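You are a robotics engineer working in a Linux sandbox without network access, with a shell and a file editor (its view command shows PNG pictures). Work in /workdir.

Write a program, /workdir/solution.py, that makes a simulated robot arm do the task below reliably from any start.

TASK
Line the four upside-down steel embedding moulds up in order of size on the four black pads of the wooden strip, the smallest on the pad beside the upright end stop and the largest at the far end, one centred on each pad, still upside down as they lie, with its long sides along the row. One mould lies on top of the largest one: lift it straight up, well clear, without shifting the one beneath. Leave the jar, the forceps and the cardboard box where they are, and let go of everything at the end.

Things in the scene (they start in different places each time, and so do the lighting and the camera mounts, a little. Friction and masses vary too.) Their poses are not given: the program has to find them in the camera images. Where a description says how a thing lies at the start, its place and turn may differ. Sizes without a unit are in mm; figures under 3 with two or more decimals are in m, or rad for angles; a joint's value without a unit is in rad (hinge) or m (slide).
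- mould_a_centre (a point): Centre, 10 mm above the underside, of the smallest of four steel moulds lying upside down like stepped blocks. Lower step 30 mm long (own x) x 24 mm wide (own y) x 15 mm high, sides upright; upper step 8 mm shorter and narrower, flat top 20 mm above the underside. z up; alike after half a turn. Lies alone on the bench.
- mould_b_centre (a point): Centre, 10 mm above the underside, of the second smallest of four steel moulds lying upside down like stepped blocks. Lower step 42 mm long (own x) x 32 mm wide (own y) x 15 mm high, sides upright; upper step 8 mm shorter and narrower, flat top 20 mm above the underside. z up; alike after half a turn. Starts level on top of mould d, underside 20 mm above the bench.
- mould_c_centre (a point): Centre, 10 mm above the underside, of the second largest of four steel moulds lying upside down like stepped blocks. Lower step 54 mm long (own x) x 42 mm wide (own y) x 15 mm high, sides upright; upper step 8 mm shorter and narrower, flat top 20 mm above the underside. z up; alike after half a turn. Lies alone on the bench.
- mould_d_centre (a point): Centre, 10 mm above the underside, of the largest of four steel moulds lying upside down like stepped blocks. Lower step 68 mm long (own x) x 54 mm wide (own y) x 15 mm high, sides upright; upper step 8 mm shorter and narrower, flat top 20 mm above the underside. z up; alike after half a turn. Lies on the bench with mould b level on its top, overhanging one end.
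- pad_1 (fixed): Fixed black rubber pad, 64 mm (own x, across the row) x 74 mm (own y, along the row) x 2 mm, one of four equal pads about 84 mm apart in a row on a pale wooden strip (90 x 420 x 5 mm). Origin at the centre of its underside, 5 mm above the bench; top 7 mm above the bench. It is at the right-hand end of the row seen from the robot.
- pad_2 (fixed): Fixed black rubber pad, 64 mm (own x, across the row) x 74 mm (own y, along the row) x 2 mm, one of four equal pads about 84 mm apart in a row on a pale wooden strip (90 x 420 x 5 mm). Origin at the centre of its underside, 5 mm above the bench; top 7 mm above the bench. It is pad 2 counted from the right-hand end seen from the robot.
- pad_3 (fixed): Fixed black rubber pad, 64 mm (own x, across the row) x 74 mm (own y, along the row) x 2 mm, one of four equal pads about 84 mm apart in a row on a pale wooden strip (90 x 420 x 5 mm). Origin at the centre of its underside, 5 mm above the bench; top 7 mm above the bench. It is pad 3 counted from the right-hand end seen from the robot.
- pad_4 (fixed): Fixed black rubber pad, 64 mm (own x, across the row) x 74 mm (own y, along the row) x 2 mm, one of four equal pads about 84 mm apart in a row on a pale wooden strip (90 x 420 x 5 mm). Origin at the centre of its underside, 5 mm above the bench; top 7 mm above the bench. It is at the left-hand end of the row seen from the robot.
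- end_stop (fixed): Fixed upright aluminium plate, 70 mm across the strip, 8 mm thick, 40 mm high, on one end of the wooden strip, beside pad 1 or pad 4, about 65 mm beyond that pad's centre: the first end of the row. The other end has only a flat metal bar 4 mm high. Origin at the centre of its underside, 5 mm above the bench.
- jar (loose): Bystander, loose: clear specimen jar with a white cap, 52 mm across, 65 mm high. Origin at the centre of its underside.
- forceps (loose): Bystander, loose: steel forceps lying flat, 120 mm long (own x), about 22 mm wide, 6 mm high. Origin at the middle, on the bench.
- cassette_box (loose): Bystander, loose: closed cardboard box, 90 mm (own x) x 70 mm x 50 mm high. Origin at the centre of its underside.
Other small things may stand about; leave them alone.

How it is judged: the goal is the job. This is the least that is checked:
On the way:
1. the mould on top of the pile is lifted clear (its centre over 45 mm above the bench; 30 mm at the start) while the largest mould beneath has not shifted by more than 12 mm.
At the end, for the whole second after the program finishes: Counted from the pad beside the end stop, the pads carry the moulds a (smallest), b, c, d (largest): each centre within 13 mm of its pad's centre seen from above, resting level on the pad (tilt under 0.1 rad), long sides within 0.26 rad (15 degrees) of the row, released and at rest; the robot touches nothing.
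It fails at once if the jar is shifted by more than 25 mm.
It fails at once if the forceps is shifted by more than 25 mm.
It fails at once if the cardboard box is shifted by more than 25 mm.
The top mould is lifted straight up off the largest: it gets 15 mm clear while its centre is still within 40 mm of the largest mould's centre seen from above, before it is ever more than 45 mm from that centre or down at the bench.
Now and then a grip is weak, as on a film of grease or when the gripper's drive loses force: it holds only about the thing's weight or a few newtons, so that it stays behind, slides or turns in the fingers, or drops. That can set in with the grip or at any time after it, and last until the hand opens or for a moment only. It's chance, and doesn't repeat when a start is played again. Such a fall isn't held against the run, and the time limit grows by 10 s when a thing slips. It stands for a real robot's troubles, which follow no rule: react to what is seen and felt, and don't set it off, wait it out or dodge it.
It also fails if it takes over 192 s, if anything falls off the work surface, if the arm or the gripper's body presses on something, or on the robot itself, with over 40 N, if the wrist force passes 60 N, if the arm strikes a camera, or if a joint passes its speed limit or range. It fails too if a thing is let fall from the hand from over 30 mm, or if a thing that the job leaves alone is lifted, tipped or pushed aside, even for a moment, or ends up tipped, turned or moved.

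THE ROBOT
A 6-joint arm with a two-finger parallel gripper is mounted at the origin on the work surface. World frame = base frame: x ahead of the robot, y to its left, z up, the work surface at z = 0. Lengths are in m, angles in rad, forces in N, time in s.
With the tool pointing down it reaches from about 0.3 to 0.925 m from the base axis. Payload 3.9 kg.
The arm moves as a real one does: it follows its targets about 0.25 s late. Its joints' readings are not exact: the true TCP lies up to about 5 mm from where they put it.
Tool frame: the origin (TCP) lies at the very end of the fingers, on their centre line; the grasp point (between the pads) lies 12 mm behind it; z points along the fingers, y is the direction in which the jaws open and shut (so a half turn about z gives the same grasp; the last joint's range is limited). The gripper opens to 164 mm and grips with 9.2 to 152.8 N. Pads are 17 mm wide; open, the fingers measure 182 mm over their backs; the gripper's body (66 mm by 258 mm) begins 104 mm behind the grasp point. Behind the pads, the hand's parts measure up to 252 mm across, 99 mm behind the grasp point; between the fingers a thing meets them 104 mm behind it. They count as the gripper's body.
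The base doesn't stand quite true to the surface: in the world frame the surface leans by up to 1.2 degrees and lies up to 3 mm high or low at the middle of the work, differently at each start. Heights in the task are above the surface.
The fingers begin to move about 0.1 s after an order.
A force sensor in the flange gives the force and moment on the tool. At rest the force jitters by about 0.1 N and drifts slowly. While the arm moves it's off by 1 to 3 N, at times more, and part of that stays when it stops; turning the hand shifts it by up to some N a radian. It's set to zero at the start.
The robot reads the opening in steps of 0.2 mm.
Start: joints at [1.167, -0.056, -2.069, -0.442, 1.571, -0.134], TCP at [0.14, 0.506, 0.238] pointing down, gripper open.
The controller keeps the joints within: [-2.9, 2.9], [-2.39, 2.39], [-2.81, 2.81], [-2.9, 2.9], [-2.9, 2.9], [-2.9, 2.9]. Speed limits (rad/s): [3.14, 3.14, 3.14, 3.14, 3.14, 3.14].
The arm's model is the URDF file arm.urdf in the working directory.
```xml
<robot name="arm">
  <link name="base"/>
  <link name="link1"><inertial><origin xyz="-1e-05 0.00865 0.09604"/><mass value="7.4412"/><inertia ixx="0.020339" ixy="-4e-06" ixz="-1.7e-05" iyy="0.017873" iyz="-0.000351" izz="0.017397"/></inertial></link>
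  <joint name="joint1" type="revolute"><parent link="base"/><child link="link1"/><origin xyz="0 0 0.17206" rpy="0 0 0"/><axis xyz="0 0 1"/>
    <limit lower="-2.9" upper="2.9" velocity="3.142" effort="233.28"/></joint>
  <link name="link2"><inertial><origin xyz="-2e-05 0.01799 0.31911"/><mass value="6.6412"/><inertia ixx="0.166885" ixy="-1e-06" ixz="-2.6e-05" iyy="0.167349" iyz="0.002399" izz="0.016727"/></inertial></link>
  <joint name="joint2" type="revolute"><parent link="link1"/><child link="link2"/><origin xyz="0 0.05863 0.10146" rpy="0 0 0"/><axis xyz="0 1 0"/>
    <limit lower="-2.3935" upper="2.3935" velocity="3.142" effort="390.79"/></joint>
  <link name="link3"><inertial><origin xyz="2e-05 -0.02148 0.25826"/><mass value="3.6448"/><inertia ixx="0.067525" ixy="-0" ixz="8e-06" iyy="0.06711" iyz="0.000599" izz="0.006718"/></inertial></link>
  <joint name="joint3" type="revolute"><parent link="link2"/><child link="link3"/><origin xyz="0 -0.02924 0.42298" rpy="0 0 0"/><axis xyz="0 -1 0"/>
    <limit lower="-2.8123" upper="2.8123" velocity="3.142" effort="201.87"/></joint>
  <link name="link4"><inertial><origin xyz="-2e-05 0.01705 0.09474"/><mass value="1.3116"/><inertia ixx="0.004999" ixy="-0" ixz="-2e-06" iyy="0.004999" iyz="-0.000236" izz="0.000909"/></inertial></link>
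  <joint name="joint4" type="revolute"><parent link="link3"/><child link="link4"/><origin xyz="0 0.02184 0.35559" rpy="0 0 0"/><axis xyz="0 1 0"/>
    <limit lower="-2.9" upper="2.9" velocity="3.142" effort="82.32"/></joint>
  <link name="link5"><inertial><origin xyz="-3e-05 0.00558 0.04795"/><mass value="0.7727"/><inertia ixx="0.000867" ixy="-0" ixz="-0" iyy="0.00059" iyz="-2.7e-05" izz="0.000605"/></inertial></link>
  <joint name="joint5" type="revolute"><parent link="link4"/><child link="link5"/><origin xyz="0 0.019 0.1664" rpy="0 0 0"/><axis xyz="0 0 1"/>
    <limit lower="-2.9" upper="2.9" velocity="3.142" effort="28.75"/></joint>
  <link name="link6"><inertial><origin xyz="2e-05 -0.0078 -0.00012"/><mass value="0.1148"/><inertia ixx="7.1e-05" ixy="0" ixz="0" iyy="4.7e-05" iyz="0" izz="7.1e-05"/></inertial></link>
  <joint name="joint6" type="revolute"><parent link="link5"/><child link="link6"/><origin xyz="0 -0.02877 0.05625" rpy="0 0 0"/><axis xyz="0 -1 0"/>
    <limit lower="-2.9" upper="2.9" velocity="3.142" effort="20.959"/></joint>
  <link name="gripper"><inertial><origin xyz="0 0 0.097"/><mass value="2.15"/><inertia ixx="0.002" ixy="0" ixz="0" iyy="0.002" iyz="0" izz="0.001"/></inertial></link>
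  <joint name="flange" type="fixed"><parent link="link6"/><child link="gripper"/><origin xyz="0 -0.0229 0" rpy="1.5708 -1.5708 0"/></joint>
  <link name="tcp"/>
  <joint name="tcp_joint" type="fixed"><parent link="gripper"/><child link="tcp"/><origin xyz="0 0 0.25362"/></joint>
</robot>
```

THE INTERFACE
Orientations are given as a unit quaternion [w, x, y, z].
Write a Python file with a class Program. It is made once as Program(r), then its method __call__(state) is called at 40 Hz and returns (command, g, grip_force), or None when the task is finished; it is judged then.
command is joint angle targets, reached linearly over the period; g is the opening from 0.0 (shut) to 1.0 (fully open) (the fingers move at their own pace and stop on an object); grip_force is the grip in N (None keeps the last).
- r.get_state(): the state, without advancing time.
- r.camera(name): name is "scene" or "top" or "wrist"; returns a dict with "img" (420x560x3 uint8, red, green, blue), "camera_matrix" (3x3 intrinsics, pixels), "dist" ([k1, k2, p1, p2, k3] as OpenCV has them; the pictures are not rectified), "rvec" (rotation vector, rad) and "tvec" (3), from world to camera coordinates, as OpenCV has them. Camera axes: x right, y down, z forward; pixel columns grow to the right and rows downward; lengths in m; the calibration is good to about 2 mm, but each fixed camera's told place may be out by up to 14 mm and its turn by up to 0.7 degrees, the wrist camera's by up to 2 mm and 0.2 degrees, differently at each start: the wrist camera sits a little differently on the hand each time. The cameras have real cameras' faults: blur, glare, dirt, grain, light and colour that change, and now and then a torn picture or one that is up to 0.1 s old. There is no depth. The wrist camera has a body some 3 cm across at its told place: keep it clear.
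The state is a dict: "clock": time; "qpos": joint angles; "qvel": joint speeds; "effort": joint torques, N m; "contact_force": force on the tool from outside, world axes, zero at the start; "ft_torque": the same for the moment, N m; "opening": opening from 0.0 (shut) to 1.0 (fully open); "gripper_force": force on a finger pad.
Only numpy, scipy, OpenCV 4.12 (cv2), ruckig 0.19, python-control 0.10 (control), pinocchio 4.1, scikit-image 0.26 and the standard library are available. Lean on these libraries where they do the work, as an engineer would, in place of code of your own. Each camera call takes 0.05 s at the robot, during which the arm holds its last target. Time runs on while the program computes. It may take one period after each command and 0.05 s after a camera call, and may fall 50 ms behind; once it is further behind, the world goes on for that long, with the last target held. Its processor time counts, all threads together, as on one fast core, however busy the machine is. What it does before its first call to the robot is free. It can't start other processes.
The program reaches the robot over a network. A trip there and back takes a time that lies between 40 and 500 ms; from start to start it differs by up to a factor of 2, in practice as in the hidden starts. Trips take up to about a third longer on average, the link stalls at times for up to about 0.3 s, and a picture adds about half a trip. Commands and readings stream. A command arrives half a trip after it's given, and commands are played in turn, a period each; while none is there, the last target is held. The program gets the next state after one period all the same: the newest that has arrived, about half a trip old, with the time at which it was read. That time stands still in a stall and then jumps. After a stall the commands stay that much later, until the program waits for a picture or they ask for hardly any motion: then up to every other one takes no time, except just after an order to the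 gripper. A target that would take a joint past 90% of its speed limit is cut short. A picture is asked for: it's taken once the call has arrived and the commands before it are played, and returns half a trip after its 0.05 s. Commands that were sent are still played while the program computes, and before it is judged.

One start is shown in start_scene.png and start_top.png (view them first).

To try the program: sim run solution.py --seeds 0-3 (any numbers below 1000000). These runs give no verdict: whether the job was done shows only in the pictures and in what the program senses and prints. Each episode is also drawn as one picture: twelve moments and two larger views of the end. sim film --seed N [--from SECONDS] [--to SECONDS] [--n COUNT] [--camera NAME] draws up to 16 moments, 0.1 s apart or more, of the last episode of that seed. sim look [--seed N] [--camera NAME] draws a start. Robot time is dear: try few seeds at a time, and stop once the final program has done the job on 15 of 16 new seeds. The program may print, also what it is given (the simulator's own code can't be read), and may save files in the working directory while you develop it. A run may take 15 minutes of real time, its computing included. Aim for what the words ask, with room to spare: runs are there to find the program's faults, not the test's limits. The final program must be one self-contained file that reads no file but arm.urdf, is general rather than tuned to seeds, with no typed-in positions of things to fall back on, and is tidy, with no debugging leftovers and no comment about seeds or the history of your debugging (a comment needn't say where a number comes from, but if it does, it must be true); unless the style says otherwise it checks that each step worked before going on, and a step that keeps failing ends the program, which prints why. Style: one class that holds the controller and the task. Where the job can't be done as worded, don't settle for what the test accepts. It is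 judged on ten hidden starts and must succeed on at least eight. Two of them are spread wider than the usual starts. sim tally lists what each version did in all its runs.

View /workdir/start_scene.png

View /workdir/start_top.png

```bash
cd /workdir; ls -la; sim --help; cat arm.urdf | head -5; nproc; python -V
```

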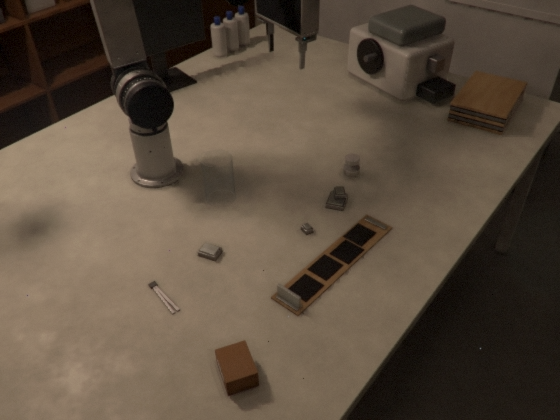

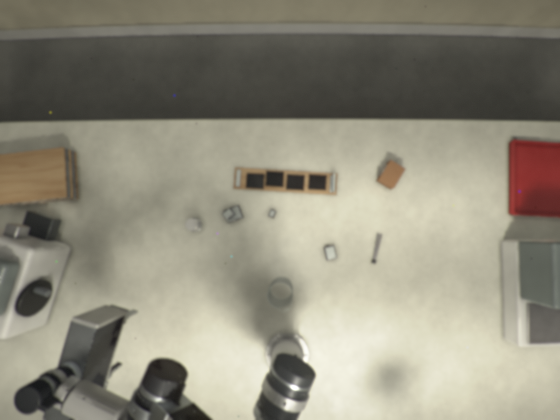

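```text
total 520
drwxr-xr-x  3 agent agent   4096 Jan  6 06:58 .
drwxr-xr-x 23 root  root    4096 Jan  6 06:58 ..
-rw-r--r--  1 agent agent   3058 Jan  1  1970 arm.urdf
drwxr-xr-x  2 agent agent   4096 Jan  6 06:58 pics
-rw-r--r--  1 agent agent 291742 Jan  1  1970 start_scene.png
-rw-r--r--  1 agent agent 220753 Jan  1  1970 start_top.png
usage: sim [-h] {run,look,film,tally} ...

positional arguments:
  {run,look,film,tally}

options:
  -h, --help            show this help message and exit
<robot name="arm">
  <link name="base"/>
  <link name="link1"><inertial><origin xyz="-1e-05 0.00865 0.09604"/><mass value="7.4412"/><inertia ixx="0.020339" ixy="-4e-06" ixz="-1.7e-05" iyy="0.017873" iyz="-0.000351" izz="0.017397"/></inertial></link>
  <joint name="joint1" type="revolute"><parent link="base"/><child link="link1"/><origin xyz="0 0 0.17206" rpy="0 0 0"/><axis xyz="0 0 1"/>
    <limit lower="-2.9" upper="2.9" velocity="3.142" effort="233.28"/></joint>
4
Python 3.13.15
```

```bash
cd /workdir; for c in run look film tally; do sim $c --help; done; ls pics; for s in 1 2 3; do sim look --seed $s; done; sim look --seed 1 --camera wrist
```

```text
usage: sim run [-h] [--seeds SEEDS] [--film] program

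positional arguments:
  program

options:
  -h, --help     show this help message and exit
  --seeds SEEDS
  --film
usage: sim look [-h] [--seed SEED] [--camera CAMERA]

options:
  -h, --help       show this help message and exit
  --seed SEED
  --camera CAMERA
usage: sim film [-h] [--seed SEED] [--from START] [--to STOP] [--n N]
                [--camera CAMERA]

options:
  -h, --help       show this help message and exit
  --seed SEED
  --from START
  --to STOP
  --n N
  --camera CAMERA
usage: sim tally [-h] [program]

positional arguments:
  program

options:
  -h, --help  show this help message and exit
picture: /workdir/pics/look_1.png
picture: /workdir/pics/look_2.png
picture: /workdir/pics/look_3.png
picture: /workdir/pics/look_4.png
```

View /workdir/pics/look_1.png

View /workdir/pics/look_2.png

View /workdir/pics/look_3.png

View /workdir/pics/look_4.png

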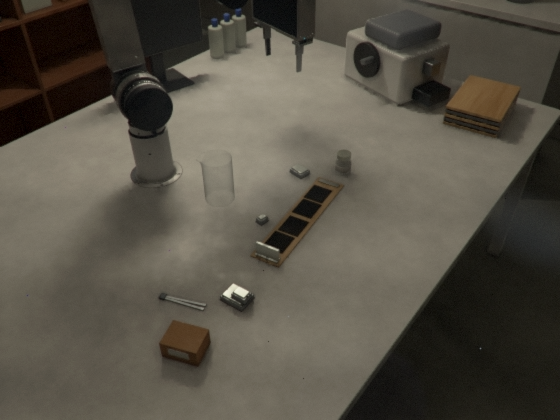

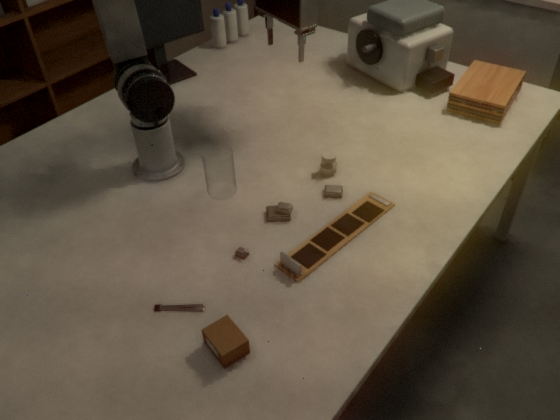

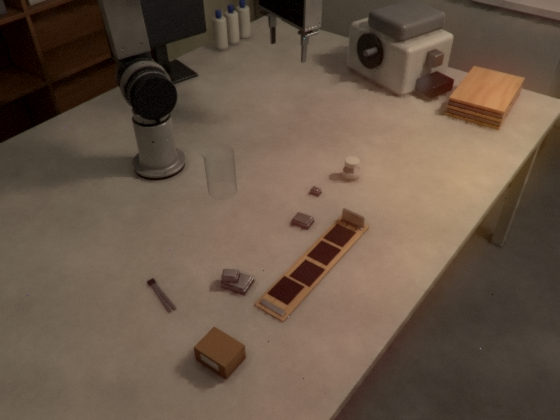

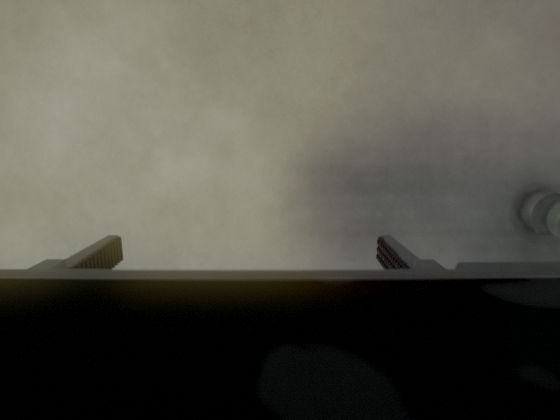

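```bash
cd /workdir; mkdir -p dev data; cat > dev/p0.py <<'E'
import numpy as np, pickle, cv2, pinocchio as pin
np.set_printoptions(precision=4,suppress=True)
class Program:
    def __init__(s,r):
        s.r=r; m=pin.buildModelFromUrdf('arm.urdf'); d=m.createData()
        st=r.get_state(); print(st)
        pin.framesForwardKinematics(m,d,np.array(st['qpos'])); T=d.oMf[m.getFrameId('tcp')].homogeneous; print(T)
        for n in ['scene','top','wrist']:
            c=r.camera(n); print(n,c.keys(),c['camera_matrix'],c['dist'],r.get_state()['clock'])
            C=np.eye(4);C[:3,:3]=cv2.Rodrigues(np.array(c['rvec']))[0];C[:3,3]=np.ravel(c['tvec'])
            print(np.linalg.inv(C))
        print(np.linalg.inv(T)@np.linalg.inv(C))
    def __call__(s,st): return None
E
sim run dev/p0.py --seeds 0
```

```text
seed 0: ran (3.28 s)
  peaks (forces smoothed over 0.04 s; joint_speed as a share of its limit): {'wrist_N': 0.04, 'joint_speed': 0.0}
  printed:
    {'clock': 0.0, 'qpos': array([ 1.1668, -0.0562, -2.069 , -0.4414,  1.5708, -0.1342]), 'qvel': array([ 0.0002, -0.0006,  0.0001, -0.0002, -0.0005, -0.0002]), 'effort': array([ -0.0286, -31.6768,  33.1796,  -7.819 ,  -0.02  ,   0.0098]), 'contact_force': array([0., 0., 0.]), 'ft_torque': array([-0.    , -0.0005,  0.0003]), 'gripper_force': 0.0, 'opening': 0.9996586614653173}
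    [[ 0.2665  0.9638 -0.0002  0.1399]
     [ 0.9638 -0.2665 -0.0005  0.5059]
     [-0.0005 -0.0001 -1.      0.2383]
     [ 0.      0.      0.      1.    ]]
    scene dict_keys(['img', 'camera_matrix', 'dist', 'rvec', 'tvec']) [[537.7167   0.     285.2167]
     [  0.     537.7167 222.5667]
     [  0.       0.       1.    ]] [-0.0057  0.      0.      0.      0.    ] 0.4417
    [[ 0.7964  0.402  -0.4518  1.2009]
     [ 0.6047 -0.5199  0.6033 -0.9032]
     [ 0.0076 -0.7537 -0.6571  1.0524]
     [ 0.      0.      0.      1.    ]]
    top dict_keys(['img', 'camera_matrix', 'dist', 'rvec', 'tvec']) [[293.25   0.   289.5 ]
     [  0.   293.25 216.25]
     [  0.     0.     1.  ]] [-0.0305  0.      0.      0.      0.    ] 1.075
    [[-0.013  -0.998   0.0614  0.4675]
     [-0.9999  0.0136  0.0087 -0.0206]
     [-0.0095 -0.0612 -0.9981  1.1945]
     [ 0.      0.      0.      1.    ]]
    wrist dict_keys(['img', 'camera_matrix', 'dist', 'rvec', 'tvec']) [[379.89     0.     279.5   ]
     [  0.     380.9983 209.5   ]
     [  0.       0.       1.    ]] [-0.0809  0.06    0.      0.      0.    ] 1.7833
    [[ 0.964  -0.2599 -0.0558  0.1772]
     [-0.2658 -0.9418 -0.2058  0.5736]
     [ 0.0009  0.2133 -0.977   0.4721]
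     [ 0.      0.      0.      1.    ]]
    [[ 0.0007 -0.9771 -0.2128  0.0751]
     [ 1.      0.0005  0.0011  0.0179]
     [-0.001  -0.2128  0.9771 -0.2338]
     [ 0.      0.      0.      1.    ]]
1 run
```

```bash
cd /workdir; for s in 1 2 3 4 5 6 7 8 9 10 11 12; do sim look --seed $s --camera top; done | tail -12 | awk '{print $2}' > /tmp/l; python - <<'E'
import cv2,numpy as np
im=[cv2.resize(cv2.imread(f.strip())[110:340,130:450],None,fx=1.6,fy=1.6,interpolation=cv2.INTER_CUBIC) for f in open('/tmp/l')]
cv2.imwrite('pics/m.png',np.vstack([np.hstack(im[i:i+3]) for i in range(0,12,3)]))
E
```

View /workdir/pics/m.png

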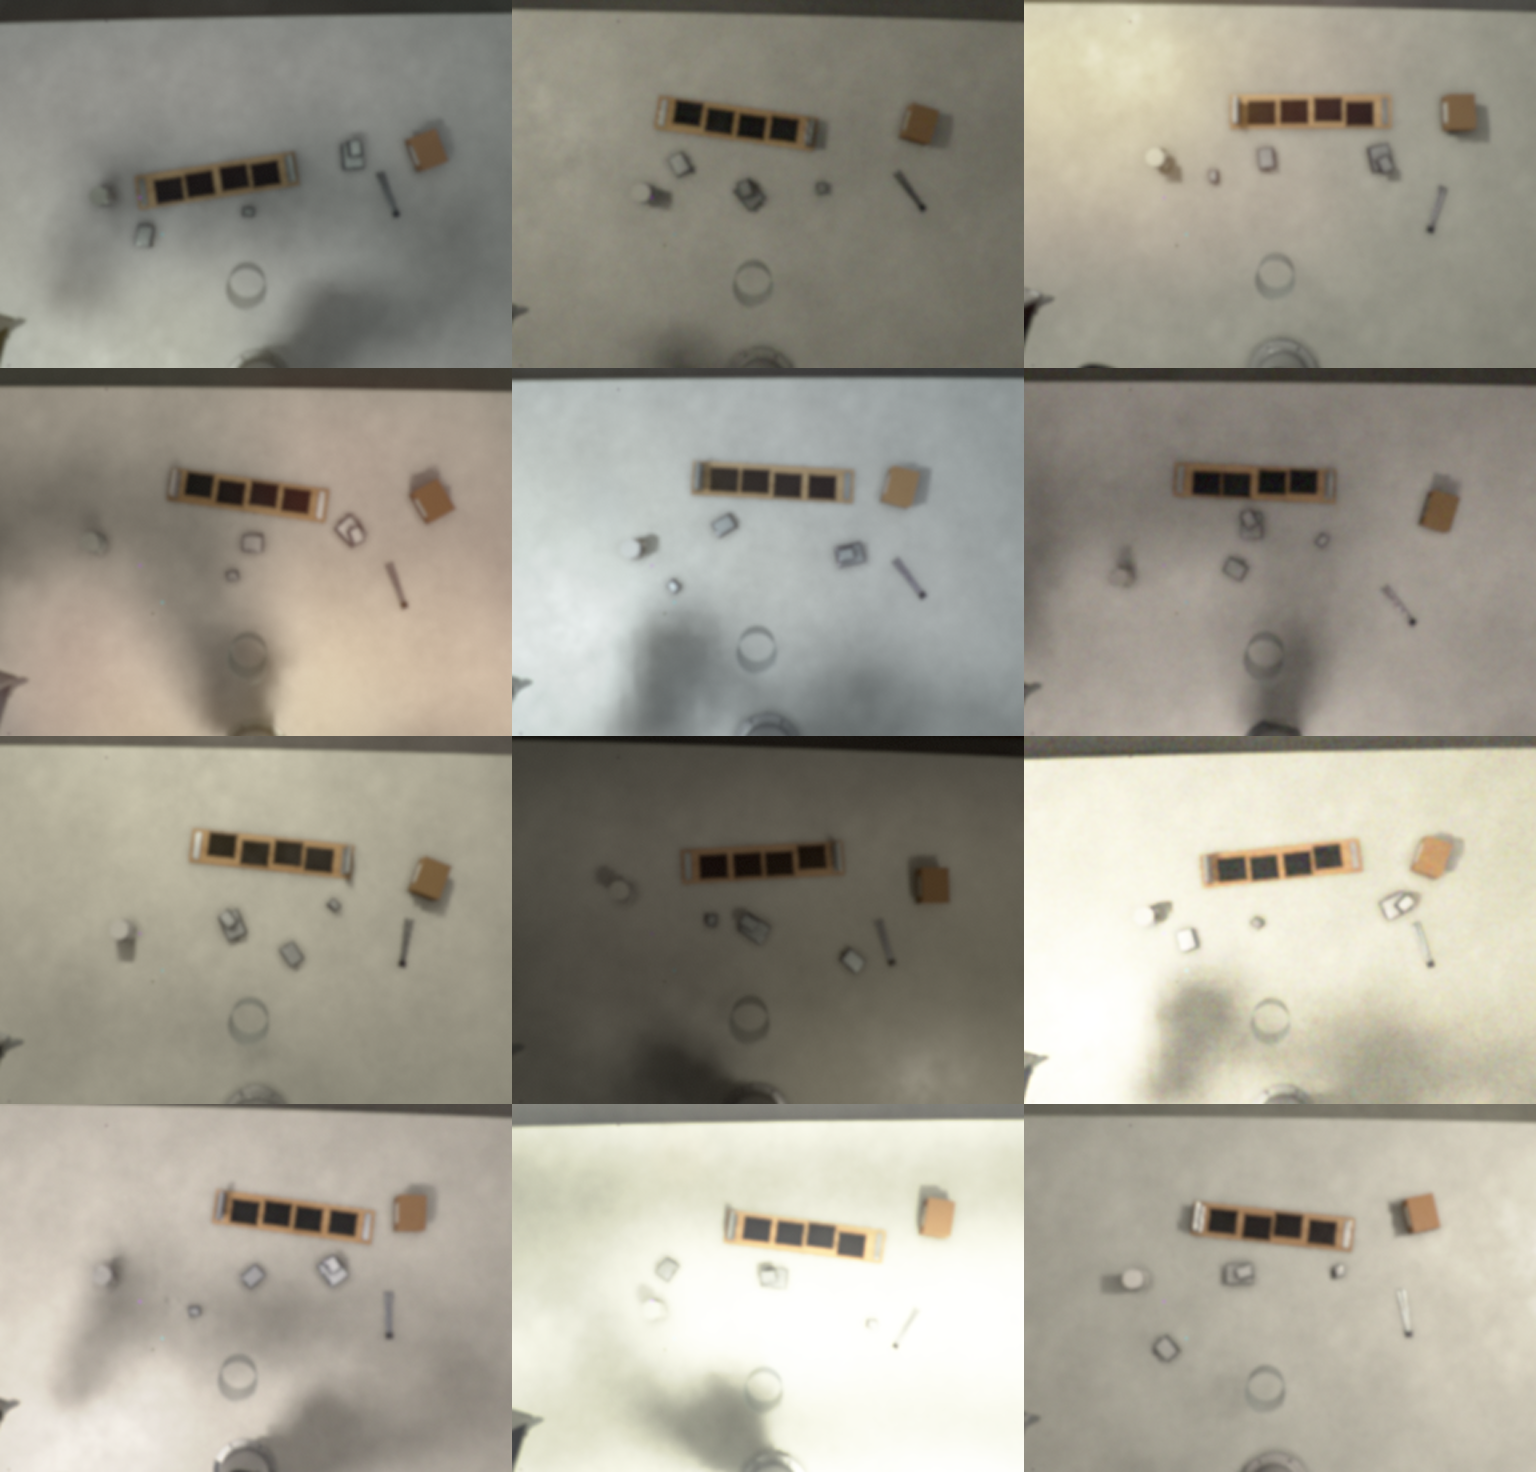

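```bash
cd /workdir; cat > dev/p1.py <<'E'
import numpy as np, pickle, cv2, pinocchio as pin, time, os, glob
from ruckig import Ruckig, InputParameter, Trajectory
np.set_printoptions(precision=4,suppress=True)
DT=0.025
def down(yaw):
    c,s=np.cos(yaw),np.sin(yaw); return np.array([[c,s,0],[s,-c,0],[0,0,-1.]])
class Program:
    def __init__(s,r):
        s.r=r; s.m=pin.buildModelFromUrdf('arm.urdf'); s.d=s.m.createData(); s.f=s.m.getFrameId('tcp')
        s.st=r.get_state(); s.q=np.array(s.st['qpos']); T=s.fk(s.q)
        s.pose=np.r_[T[:3,3],np.arctan2(T[1,0],T[0,0])]; s.g=1.; s.gen=s.task(); s.log=[]; s.pics=[]
    def fk(s,q):
        pin.framesForwardKinematics(s.m,s.d,q); return s.d.oMf[s.f].homogeneous.copy()
    def ik(s,p,q):
        G=pin.SE3(down(p[3]),np.array(p[:3]))
        for _ in range(20):
            pin.framesForwardKinematics(s.m,s.d,q); e=pin.log6(s.d.oMf[s.f].actInv(G)).vector
            if np.linalg.norm(e)<1e-6: break
            q=q+np.linalg.solve(pin.computeFrameJacobian(s.m,s.d,q,s.f),e)
        return q
    def move(s,p,v=0.4):
        p=np.array(p,float); d=p-s.pose; L=max(np.linalg.norm(d[:3])/v,abs(d[3])/1.5,1e-3)
        i=InputParameter(1); i.current_position=[0]; i.target_position=[L]; i.max_velocity=[1]; i.max_acceleration=[3]; i.max_jerk=[15]
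        t=Trajectory(1); Ruckig(1).calculate(i,t); p0=s.pose
        for k in range(1,int(t.duration/DT)+2):
            s.pose=p0+d*t.at_time(min(k*DT,t.duration))[0][0]/L; s.q=s.ik(s.pose,s.q); yield
    def wait(s,t):
        for _ in range(int(t/DT)): yield
    def snap(s,n='wrist'):
        c=s.r.camera(n); c['name']=n; c['st']=s.r.get_state(); c['T']=s.fk(np.array(c['st']['qpos'])); c['cmd']=s.pose.copy(); s.pics.append(c)
    def task(s):
        s.snap('top'); s.snap('scene')
        for p in [(0.42,0.28,0.30,0),(0.44,0,0.30,0),(0.42,-0.28,0.3,0),(0.58,-0.15,0.3,0),(0.58,0.15,0.3,0),
                  (0.42,0.2,0.10,0),(0.45,0.0,0.10,0),(0.42,-0.2,0.10,0),(0.6,-0.1,0.1,0),(0.6,0.1,0.1,0),(0.55,0.0,0.1,1.57),(0.55,0.0,0.1,-1.57)]:
            yield from s.move(p); yield from s.wait(0.6); s.snap()
        s.g=0.3; yield from s.wait(1.5); s.snap()
        s.g=0; yield from s.wait(1.5); s.snap()
        pickle.dump((s.pics,s.log),open('data/s_%d.pkl'%len(glob.glob('data/s_*')),'wb'))
    def __call__(s,st):
        s.st=st; s.log.append((st,s.q.copy(),s.g))
        try: next(s.gen)
        except StopIteration: return None
        return s.q,s.g,30.
E
for s in 1 8 11; do sim run dev/p1.py --seeds $s; done; ls data
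```

```text
seed 1: ran (39.35 s)
  peaks (forces smoothed over 0.04 s; joint_speed as a share of its limit): {'wrist_N': 2.17, 'joint_speed': 0.53}
seed 1 drawn, picture: /workdir/pics/film_2_1.png
1 run
seed 8: ran (38.4 s, 0.1 s of it while the program computed)
  peaks (forces smoothed over 0.04 s; joint_speed as a share of its limit): {'wrist_N': 2.45, 'joint_speed': 0.53}
seed 8 drawn, picture: /workdir/pics/film_3_8.png
1 run
seed 11: ran (36.26 s, 0.12 s of it while the program computed)
  peaks (forces smoothed over 0.04 s; joint_speed as a share of its limit): {'wrist_N': 2.15, 'joint_speed': 0.53}
seed 11 drawn, picture: /workdir/pics/film_4_11.png
1 run
s_0.pkl
s_1.pkl
s_2.pkl
```

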